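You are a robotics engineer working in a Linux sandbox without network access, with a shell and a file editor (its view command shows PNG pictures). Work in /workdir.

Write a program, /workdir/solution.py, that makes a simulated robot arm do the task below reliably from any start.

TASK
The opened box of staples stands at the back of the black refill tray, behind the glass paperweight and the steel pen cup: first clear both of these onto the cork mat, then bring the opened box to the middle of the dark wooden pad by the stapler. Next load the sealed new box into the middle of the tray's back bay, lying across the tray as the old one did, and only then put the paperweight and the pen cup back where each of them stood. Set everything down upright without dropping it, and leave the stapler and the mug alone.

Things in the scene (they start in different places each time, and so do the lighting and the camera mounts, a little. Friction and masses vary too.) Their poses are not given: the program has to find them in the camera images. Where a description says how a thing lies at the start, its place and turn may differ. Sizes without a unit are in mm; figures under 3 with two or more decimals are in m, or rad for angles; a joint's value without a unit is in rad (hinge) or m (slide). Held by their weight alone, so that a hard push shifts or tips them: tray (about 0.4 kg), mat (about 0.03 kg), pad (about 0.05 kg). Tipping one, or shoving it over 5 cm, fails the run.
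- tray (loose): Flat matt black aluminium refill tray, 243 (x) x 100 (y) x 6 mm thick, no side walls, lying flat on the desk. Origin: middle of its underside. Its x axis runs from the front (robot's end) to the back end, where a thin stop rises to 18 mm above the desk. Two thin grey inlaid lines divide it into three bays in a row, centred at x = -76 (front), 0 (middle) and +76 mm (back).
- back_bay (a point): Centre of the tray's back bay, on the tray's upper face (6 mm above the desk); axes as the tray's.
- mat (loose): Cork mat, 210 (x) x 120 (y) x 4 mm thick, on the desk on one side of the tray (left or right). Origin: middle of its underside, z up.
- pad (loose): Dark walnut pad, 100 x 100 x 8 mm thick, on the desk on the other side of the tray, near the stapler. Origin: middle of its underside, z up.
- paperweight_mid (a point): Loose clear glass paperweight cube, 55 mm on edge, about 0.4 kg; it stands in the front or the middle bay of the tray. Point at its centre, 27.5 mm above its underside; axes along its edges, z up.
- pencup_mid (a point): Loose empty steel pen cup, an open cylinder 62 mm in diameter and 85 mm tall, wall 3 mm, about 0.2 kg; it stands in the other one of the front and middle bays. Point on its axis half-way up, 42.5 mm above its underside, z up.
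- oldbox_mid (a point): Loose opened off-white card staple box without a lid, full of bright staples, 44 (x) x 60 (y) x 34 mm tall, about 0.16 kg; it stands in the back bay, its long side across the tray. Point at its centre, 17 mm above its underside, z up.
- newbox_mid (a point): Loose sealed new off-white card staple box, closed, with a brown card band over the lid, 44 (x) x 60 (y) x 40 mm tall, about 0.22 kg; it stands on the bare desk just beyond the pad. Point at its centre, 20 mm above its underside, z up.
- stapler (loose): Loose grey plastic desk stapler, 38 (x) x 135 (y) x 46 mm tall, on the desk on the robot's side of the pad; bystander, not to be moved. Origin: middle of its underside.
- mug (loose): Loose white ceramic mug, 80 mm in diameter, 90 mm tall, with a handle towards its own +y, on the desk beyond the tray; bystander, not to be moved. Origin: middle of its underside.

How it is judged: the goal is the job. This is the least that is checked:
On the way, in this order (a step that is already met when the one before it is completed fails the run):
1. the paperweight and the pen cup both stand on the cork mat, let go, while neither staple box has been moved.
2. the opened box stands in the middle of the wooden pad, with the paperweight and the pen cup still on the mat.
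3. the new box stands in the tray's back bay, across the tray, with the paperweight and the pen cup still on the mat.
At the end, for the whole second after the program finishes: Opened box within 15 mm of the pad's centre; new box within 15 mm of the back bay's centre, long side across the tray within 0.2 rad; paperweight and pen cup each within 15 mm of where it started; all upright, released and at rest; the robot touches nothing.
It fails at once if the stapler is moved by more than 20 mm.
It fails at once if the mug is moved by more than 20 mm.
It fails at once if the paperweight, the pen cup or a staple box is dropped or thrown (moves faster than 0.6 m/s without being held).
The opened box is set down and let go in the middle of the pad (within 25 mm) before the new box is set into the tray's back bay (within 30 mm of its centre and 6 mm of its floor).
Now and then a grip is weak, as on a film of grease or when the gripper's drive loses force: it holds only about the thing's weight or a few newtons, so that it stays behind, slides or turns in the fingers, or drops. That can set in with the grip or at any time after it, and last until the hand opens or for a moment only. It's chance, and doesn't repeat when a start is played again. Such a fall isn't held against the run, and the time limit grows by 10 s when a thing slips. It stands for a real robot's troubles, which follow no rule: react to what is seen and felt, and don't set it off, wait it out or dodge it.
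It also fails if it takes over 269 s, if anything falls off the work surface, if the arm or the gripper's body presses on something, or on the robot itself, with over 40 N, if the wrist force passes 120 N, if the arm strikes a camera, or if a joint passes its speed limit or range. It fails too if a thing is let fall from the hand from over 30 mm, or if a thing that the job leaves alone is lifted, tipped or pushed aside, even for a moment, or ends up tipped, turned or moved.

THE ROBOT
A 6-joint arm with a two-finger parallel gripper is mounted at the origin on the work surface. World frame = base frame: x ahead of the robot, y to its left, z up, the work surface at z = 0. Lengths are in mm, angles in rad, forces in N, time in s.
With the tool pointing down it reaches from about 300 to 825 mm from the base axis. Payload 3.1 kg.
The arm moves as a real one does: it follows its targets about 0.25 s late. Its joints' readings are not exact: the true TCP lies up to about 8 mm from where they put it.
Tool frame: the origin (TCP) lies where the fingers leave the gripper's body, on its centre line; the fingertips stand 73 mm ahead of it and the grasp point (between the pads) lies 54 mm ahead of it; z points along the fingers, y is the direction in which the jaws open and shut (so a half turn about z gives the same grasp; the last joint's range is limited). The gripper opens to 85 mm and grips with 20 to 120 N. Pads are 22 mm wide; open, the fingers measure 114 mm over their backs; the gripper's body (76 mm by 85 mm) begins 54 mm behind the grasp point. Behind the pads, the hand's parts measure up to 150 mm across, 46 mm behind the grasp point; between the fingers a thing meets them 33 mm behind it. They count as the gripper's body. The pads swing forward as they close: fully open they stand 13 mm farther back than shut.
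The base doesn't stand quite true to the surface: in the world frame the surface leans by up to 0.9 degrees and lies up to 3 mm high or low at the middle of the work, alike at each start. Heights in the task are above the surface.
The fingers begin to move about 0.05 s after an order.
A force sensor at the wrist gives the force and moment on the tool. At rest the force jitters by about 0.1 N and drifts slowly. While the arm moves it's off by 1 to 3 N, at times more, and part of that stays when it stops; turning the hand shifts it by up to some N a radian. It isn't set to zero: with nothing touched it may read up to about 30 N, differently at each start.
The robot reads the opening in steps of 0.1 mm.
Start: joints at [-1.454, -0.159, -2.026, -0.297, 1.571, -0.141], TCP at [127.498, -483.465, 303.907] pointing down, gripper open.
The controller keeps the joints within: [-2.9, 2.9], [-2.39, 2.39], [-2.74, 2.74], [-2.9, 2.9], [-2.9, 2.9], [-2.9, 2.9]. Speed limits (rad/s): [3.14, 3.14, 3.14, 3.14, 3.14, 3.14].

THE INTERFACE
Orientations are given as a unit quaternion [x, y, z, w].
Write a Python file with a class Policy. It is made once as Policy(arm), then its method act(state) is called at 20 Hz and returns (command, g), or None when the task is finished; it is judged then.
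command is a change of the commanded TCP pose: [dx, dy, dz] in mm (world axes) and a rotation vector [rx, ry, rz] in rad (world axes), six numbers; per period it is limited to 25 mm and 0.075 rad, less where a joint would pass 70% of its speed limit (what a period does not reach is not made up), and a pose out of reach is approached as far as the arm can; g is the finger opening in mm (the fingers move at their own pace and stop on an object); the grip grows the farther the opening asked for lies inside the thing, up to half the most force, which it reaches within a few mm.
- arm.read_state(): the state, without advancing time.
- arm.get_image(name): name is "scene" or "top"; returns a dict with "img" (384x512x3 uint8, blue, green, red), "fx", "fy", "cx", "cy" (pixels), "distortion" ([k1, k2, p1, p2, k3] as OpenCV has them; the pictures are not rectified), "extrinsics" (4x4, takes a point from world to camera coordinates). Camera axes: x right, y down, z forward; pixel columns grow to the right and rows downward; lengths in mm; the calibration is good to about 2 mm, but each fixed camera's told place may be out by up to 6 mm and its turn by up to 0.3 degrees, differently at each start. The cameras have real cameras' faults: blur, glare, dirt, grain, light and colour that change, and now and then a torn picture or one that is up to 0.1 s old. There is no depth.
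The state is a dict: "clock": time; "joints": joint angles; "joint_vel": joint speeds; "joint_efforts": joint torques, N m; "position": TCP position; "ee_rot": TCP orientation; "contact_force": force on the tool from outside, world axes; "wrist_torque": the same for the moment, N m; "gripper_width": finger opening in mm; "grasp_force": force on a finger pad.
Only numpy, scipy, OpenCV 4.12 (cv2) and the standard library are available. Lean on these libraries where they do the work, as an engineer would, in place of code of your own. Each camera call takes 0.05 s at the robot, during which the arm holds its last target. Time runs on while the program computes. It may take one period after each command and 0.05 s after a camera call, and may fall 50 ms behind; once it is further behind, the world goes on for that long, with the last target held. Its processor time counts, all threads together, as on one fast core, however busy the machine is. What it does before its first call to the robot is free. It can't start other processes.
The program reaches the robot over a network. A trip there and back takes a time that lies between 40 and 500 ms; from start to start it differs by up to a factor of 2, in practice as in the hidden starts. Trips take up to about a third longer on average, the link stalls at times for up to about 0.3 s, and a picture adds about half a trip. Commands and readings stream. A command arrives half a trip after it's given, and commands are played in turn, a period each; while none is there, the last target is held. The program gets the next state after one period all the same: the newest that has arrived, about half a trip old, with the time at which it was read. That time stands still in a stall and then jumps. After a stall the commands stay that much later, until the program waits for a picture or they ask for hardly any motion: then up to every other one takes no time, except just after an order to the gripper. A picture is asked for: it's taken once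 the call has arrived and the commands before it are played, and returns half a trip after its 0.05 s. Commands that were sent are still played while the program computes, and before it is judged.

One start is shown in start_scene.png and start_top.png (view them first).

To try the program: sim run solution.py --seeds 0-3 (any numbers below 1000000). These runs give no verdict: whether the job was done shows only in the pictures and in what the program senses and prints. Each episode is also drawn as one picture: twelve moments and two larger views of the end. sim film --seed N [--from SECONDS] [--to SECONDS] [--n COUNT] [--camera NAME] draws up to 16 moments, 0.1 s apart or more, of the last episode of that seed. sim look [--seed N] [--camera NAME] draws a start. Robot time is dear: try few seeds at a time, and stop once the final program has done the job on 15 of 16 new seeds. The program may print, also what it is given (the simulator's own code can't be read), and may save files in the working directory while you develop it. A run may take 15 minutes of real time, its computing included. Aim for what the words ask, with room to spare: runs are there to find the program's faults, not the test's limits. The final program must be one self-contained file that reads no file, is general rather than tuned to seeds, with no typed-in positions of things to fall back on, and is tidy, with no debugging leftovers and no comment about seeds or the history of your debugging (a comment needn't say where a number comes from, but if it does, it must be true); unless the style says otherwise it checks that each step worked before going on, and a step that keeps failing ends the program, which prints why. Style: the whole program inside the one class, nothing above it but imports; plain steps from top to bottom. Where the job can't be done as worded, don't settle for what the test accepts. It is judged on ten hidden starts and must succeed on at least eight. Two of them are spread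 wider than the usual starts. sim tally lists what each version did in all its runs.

View /workdir/start_scene.png

View /workdir/start_top.png

```bash
cd /workdir; ls -la; sim --help; sim run --help; sim look --help; sim film --help; nproc; python3 -V
```

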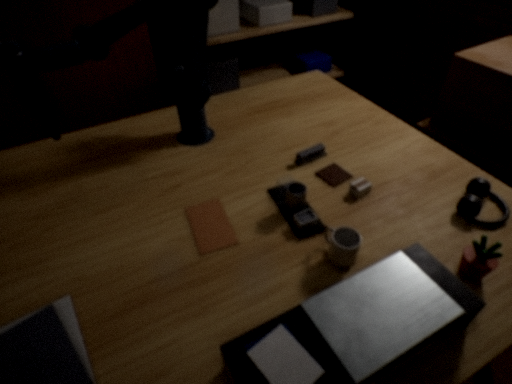

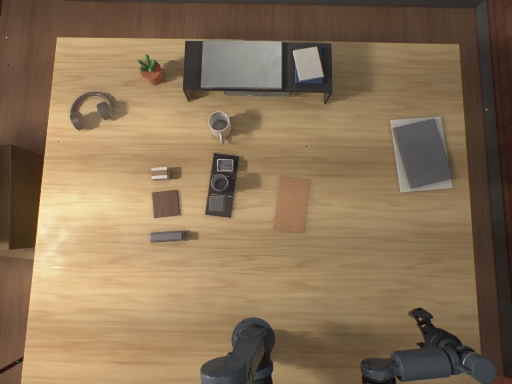

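```text
total 456
drwxr-xr-x  3 agent agent   4096 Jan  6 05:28 .
drwxr-xr-x 23 root  root    4096 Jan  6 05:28 ..
drwxr-xr-x  2 agent agent   4096 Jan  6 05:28 pics
-rw-r--r--  1 agent agent 231339 Jan  1  1970 start_scene.png
-rw-r--r--  1 agent agent 220682 Jan  1  1970 start_top.png
usage: sim [-h] {run,look,film,tally} ...

positional arguments:
  {run,look,film,tally}

options:
  -h, --help            show this help message and exit
usage: sim run [-h] [--seeds SEEDS] [--film] program

positional arguments:
  program

options:
  -h, --help     show this help message and exit
  --seeds SEEDS
  --film
usage: sim look [-h] [--seed SEED] [--camera CAMERA]

options:
  -h, --help       show this help message and exit
  --seed SEED
  --camera CAMERA
usage: sim film [-h] [--seed SEED] [--from START] [--to STOP] [--n N]
                [--camera CAMERA]

options:
  -h, --help       show this help message and exit
  --seed SEED
  --from START
  --to STOP
  --n N
  --camera CAMERA
4
Python 3.13.15
```

```bash
cd /workdir; mkdir -p data; cat > probe.py <<'E'
import numpy as np, cv2, pickle, time, os
class Policy:
    def __init__(s, arm):
        s.arm=arm
    def act(s, st):
        print(st)
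        out={'st':st,'top':[],'scene':[]}
        for i in range(6):
            for n in ('top','scene'):
                out[n].append(s.arm.get_image(n))
        print(s.arm.read_state()['clock'])
        for n in ('top','scene'):
            print({k:v for k,v in out[n][0].items() if k!='img'})
        pickle.dump(out,open('data/p_%d.pkl'%int(time.time()*1000),'wb'))
        return None
E
sim run probe.py --seeds 0-1; ls data pics; sim look --seed 2; sim tally
```

```text
seed 0: ran (11.74 s)
  peaks (forces smoothed over 0.04 s; joint_speed as a share of its limit): {'wrist_N': 0.04, 'joint_speed': 0.0}
  printed:
    {'clock': 0.0, 'joints': array([-1.45860596, -0.15852495, -2.02643791, -0.28906316,  1.57257477,
           -0.14101321]), 'joint_vel': array([-1.13288384e-03, -5.92408210e-04,  1.46342162e-03,  5.67593202e-05,
           -9.08822392e-04,  8.14340460e-05]), 'joint_efforts': array([ 2.49012330e-01, -2.38926609e+01,  2.75572804e+01, -4.60657804e+00,
            8.65558342e-03,  5.05068309e-03]), 'position': array([ 125.4059534 , -482.72154871,  302.13782174]), 'ee_rot': array([ 0.7907207 , -0.61216318, -0.00216823, -0.0035077 ]), 'contact_force': array([ 2.39837239,  4.61470085, -7.72994447]), 'wrist_torque': array([ 0.15942304, -0.00868426,  0.04532529]), 'grasp_force': 0.0, 'gripper_width': 85.36200000000001}
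    10.175
    {'fx': 313.048, 'fy': 312.59200000000004, 'cx': 253.23600000000002, 'cy': 189.60399999999998, 'distortion': array([-0.05383,  0.0624 ,  0.00013,  0.00065, -0.02057]), 'extrinsics': array([[ 1.10823017e-02, -9.99890230e-01,  9.83418829e-03,
            -7.89984752e+00],
           [-9.93251997e-01, -1.21431137e-02, -1.15338701e-01,
             5.39994190e+02],
           [ 1.15445458e-01, -8.48960887e-03, -9.93277541e-01,
             1.15522482e+03],
           [ 0.00000000e+00,  0.00000000e+00,  0.00000000e+00,
             1.00000000e+00]])}
    {'fx': 343.84000000000003, 'fy': 343.68000000000006, 'cx': 256.3, 'cy': 191.82, 'distortion': array([-0.028 ,  0.0185,  0.    ,  0.    ,  0.    ]), 'extrinsics': array([[ 4.58213640e-01,  8.88801699e-01, -8.47348231e-03,
            -2.36808951e+02],
           [ 6.15085679e-01, -3.23954914e-01, -7.18834349e-01,
            -2.85720163e+02],
           [-6.41646217e-01,  3.24167786e-01, -6.95129757e-01,
             1.49274871e+03],
           [ 0.00000000e+00,  0.00000000e+00,  0.00000000e+00,
             1.00000000e+00]])}
seed 1: ran (8.61 s)
  peaks (forces smoothed over 0.04 s; joint_speed as a share of its limit): {'wrist_N': 0.04, 'joint_speed': 0.0}
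  printed:
    {'clock': 0.0, 'joints': array([-1.45859973, -0.15851924, -2.0264466 , -0.28906937,  1.57257653,
           -0.14099672]), 'joint_vel': array([-0.00159621, -0.0002658 ,  0.00156224,  0.00030772,  0.00038046,
            0.00066604]), 'joint_efforts': array([ 2.51757455e-01, -2.39092606e+01,  2.75635457e+01, -4.60469809e+00,
            2.26441326e-02,  1.17754901e-02]), 'position': array([ 125.40913871, -482.71982037,  302.13152699]), 'ee_rot': array([ 0.79071755, -0.61216723, -0.0021705 , -0.00351123]), 'contact_force': array([ 0.68859479, -4.39574329, -1.99317397]), 'wrist_torque': array([0.02038798, 0.00149106, 0.01862074]), 'grasp_force': 0.0, 'gripper_width': 85.36200000000001}
    7.125
    {'fx': 313.048, 'fy': 312.59200000000004, 'cx': 253.23600000000002, 'cy': 189.60399999999998, 'distortion': array([-0.05383,  0.0624 ,  0.00013,  0.00065, -0.02057]), 'extrinsics': array([[ 1.45867135e-02, -9.99250750e-01,  3.58492128e-02,
            -1.96449980e+01],
           [-9.92713660e-01, -1.87615364e-02, -1.19027706e-01,
             5.41658973e+02],
           [ 1.19611111e-01, -3.38517801e-02, -9.92243538e-01,
             1.13513593e+03],
           [ 0.00000000e+00,  0.00000000e+00,  0.00000000e+00,
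             1.00000000e+00]])}
    {'fx': 343.84000000000003, 'fy': 343.68000000000006, 'cx': 256.3, 'cy': 191.82, 'distortion': array([-0.028 ,  0.0185,  0.    ,  0.    ,  0.    ]), 'extrinsics': array([[ 4.72065869e-01,  8.81145528e-01, -2.71362066e-02,
            -2.52116589e+02],
           [ 6.27476061e-01, -3.57467588e-01, -6.91730234e-01,
            -3.18234456e+02],
           [-6.19215316e-01,  3.09514914e-01, -7.21645973e-01,
             1.46560261e+03],
           [ 0.00000000e+00,  0.00000000e+00,  0.00000000e+00,
             1.00000000e+00]])}
2 run
data:
p_1799213372543.pkl
p_1799213373930.pkl

pics:
picture: /workdir/pics/look_1.png
version 1, probe.py: 2 runs, on seeds 0-1; peak wrist force 0 N, highest fall 0 mm, largest shift of a thing to be left alone 0 mm
The program as it stands hasn't run.
```

```bash
cd /workdir; cat > v.py <<'E'
import pickle,glob,cv2,numpy as np
for i,f in enumerate(sorted(glob.glob('data/p_*'))):
    d=pickle.load(open(f,'rb'))
    rows=[]
    for n in ('top','scene'):
        E=d[n][0]['extrinsics'];print(n,-E[:3,:3].T@E[:3,3])
        ims=np.array([x['img'] for x in d[n]]).astype(float)
        print(ims.mean((1,2)), ims.std(0).mean())
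        x0,y0=(130,110) if n=='top' else (170,130)
        r=[]
        for im in (ims[0],ims.mean(0)):
            c=im[y0:y0+150,x0:x0+220]
            c=(np.clip(c/np.percentile(c,99.5),0,1)**0.7*255).astype(np.uint8)
            r.append(cv2.resize(c,None,fx=4,fy=4,interpolation=cv2.INTER_CUBIC))
        rows.append(np.hstack(r))
    cv2.imwrite(f'v{i}.png',np.vstack(rows))
E
python3 v.py
```

View /workdir/v0.png

View /workdir/v1.png

View /workdir/pics/look_1.png

```text
top [ 402.22394786   28.95844743 1191.50797311]
[[ 94.84860229 115.14191182 133.10909017]
 [ 94.84593709 115.14153544 133.1133016 ]
 [ 96.45192464 117.09529114 135.36991374]
 [ 94.11306763 114.24637858 132.07657369]
 [ 94.85146586 115.14670817 133.12042236]
 [ 94.85258993 115.14786275 133.11693827]] 1.1217566150248974
scene [1226.22372392 -345.23296423  830.67233921]
[[ 5.69705709 14.2353007  22.57648722]
 [ 5.73957316 14.24885559 22.53571065]
 [ 7.10365804 16.44383748 25.37552389]
 [ 5.73864237 14.2702891  22.62897237]
 [ 7.42916361 16.90545654 25.92851257]
 [ 5.66753133 14.18467712 22.52888489]] 2.196937078231385
top [ 403.07239735    8.46563739 1209.8187848 ]
[[ 92.47853597 112.10464986 136.95709737]
 [ 92.013738   111.54237874 136.2862854 ]
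 [ 92.48361206 112.10825094 136.95747375]
 [ 91.86644999 111.36367798 136.0774231 ]
 [ 92.47973124 112.10643005 136.95576477]
 [ 92.48048401 112.10474141 136.95446269]] 0.7013241592229671
scene [1242.068036   -365.98529769  830.26198661]
[[20.85717265 31.02308146 45.69975281]
 [23.47185262 34.28529358 49.8159078 ]
 [34.85758972 48.1481781  67.55503337]
 [24.38837179 35.41510518 51.03727722]
 [22.73792013 33.2562561  48.25292969]
 [28.38453166 40.38159688 57.88328552]] 7.406515515318233
```

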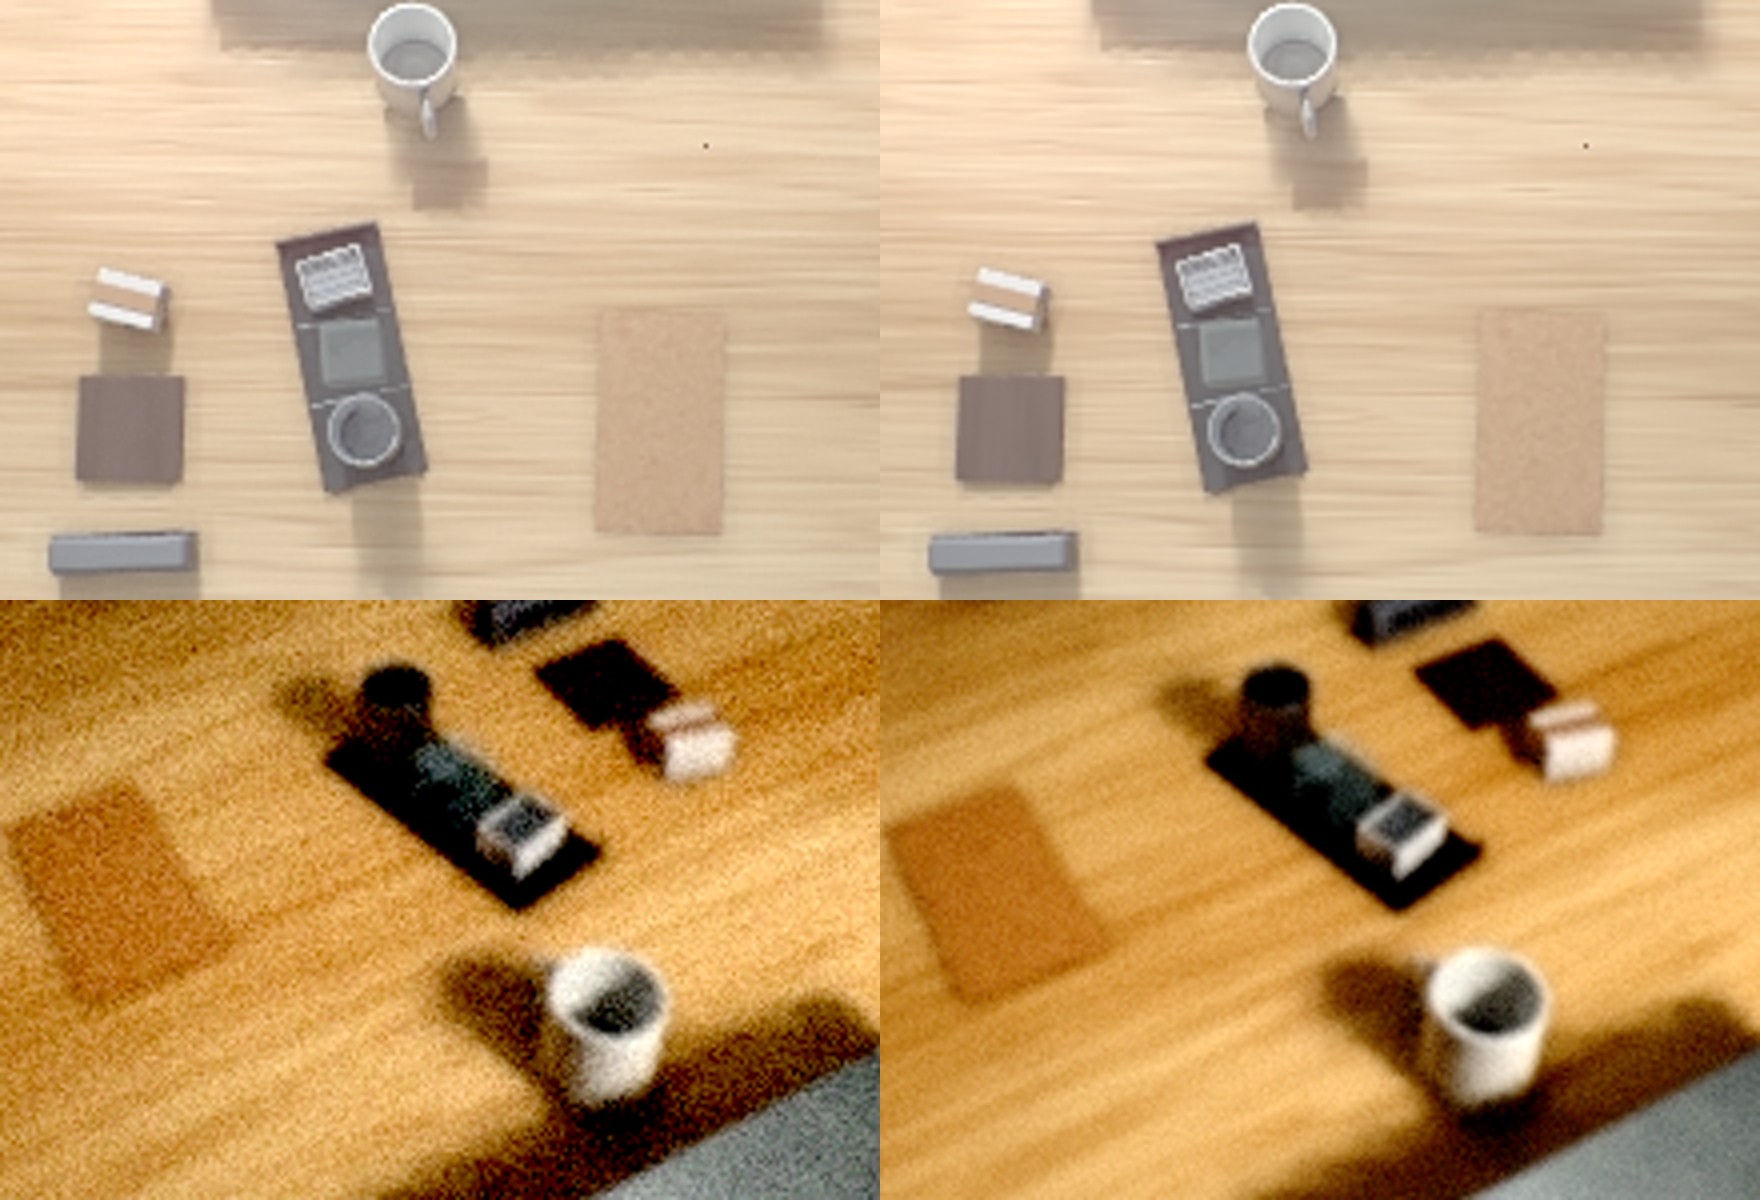

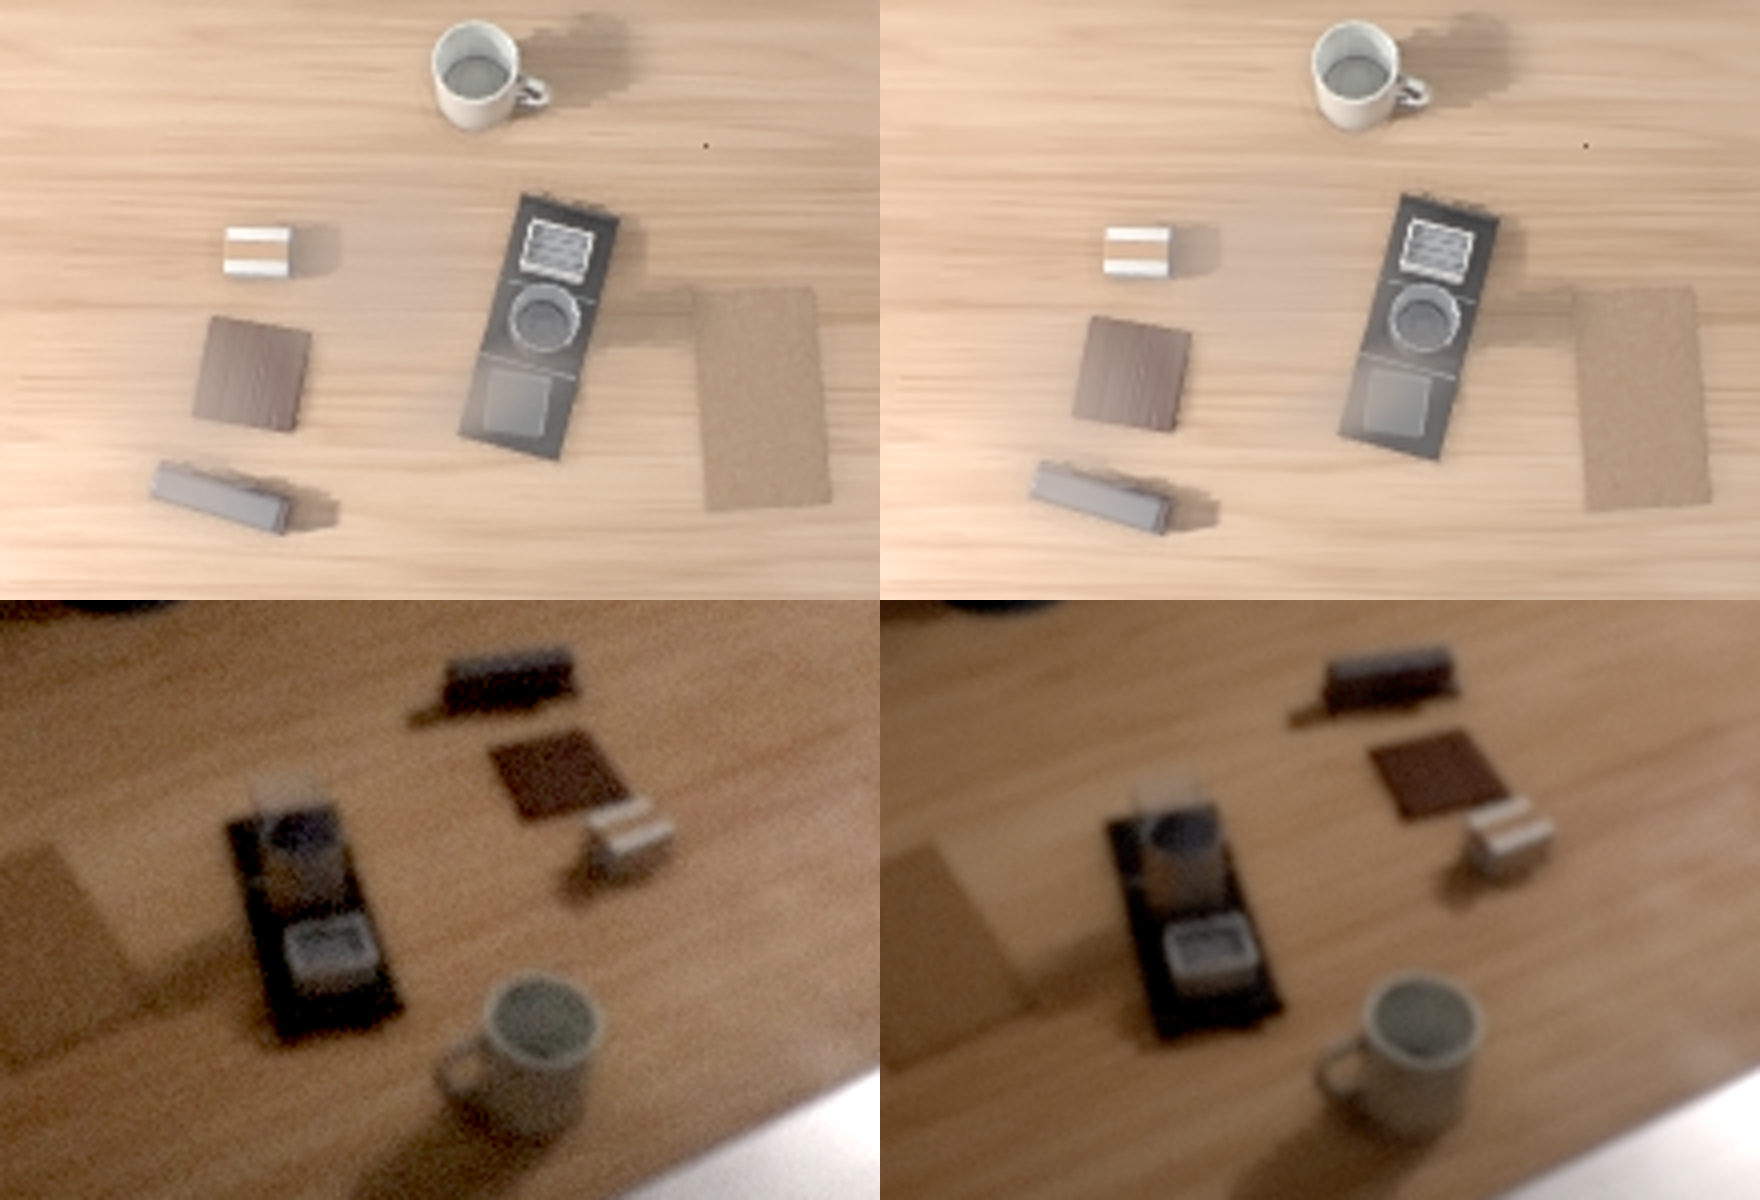

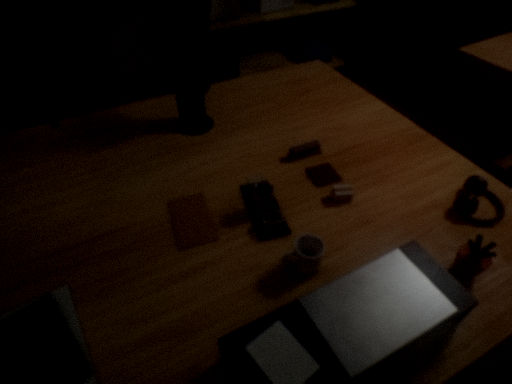

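```bash
cd /workdir; cat > probe.py <<'E'
import numpy as np, cv2, pickle, time, os
class Policy:
    def __init__(s, arm):
        s.arm=arm
    def act(s, st):
        out={'st':st,'top':[s.arm.get_image('top')]}
        pickle.dump(out,open('data/p_%d.pkl'%int(time.time()*1000),'wb'))
        return None
E
sim run probe.py --seeds 2-9 | grep seed;sim run probe.py --seeds 10-17 | grep seed; sim run probe.py --seeds 18-23 | grep seed
cat > v.py <<'E'
import pickle,glob,cv2,numpy as np
T=[]
def ortho(p,z=0,res=1.5):
    X,Y=np.meshgrid(np.arange(850,250,-res),np.arange(450,-450,-res),indexing='ij')
    P=np.stack([X,Y,np.full_like(X,z)],-1).reshape(-1,3)
    E=p['extrinsics'];K=np.array([[p['fx'],0,p['cx']],[0,p['fy'],p['cy']],[0,0,1]])
    uv=cv2.projectPoints(P,cv2.Rodrigues(E[:3,:3])[0],E[:3,3],K,p['distortion'])[0].reshape(*X.shape,2).astype(np.float32)
    return cv2.remap(p['img'],uv,None,cv2.INTER_CUBIC)
for i,f in enumerate(sorted(glob.glob('data/p_*'))):
    d=pickle.load(open(f,'rb'))
    o=ortho(d['top'][0]);cv2.putText(o,str(i),(5,20),0,.7,(0,0,255),2);T.append(o)
for k in range(2):
    cv2.imwrite(f'v{k}.png',np.vstack([np.hstack(T[k*12+r*3:k*12+r*3+3]) for r in range(4)]))
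E
python3 v.py
```

View /workdir/v0.png

View /workdir/v1.png

```text
seed 2: ran (1.92 s)
seed 3: ran (1.78 s)
seed 4: ran (1.87 s)
seed 5: ran (2.06 s)
seed 6: ran (1.82 s)
seed 7: ran (1.9 s)
seed 8: ran (2.02 s)
seed 9: ran (1.87 s)
seed 10: ran (2.17 s)
seed 11: ran (1.96 s)
seed 12: ran (1.87 s)
seed 13: ran (1.99 s)
seed 14: ran (2.01 s)
seed 15: ran (1.95 s)
seed 16: ran (2.14 s)
seed 17: ran (1.87 s)
seed 18: ran (2.1 s)
seed 19: ran (2.25 s)
seed 20: ran (1.82 s)
seed 21: ran (2.08 s)
seed 22: ran (1.88 s)
seed 23: ran (2.02 s)
```

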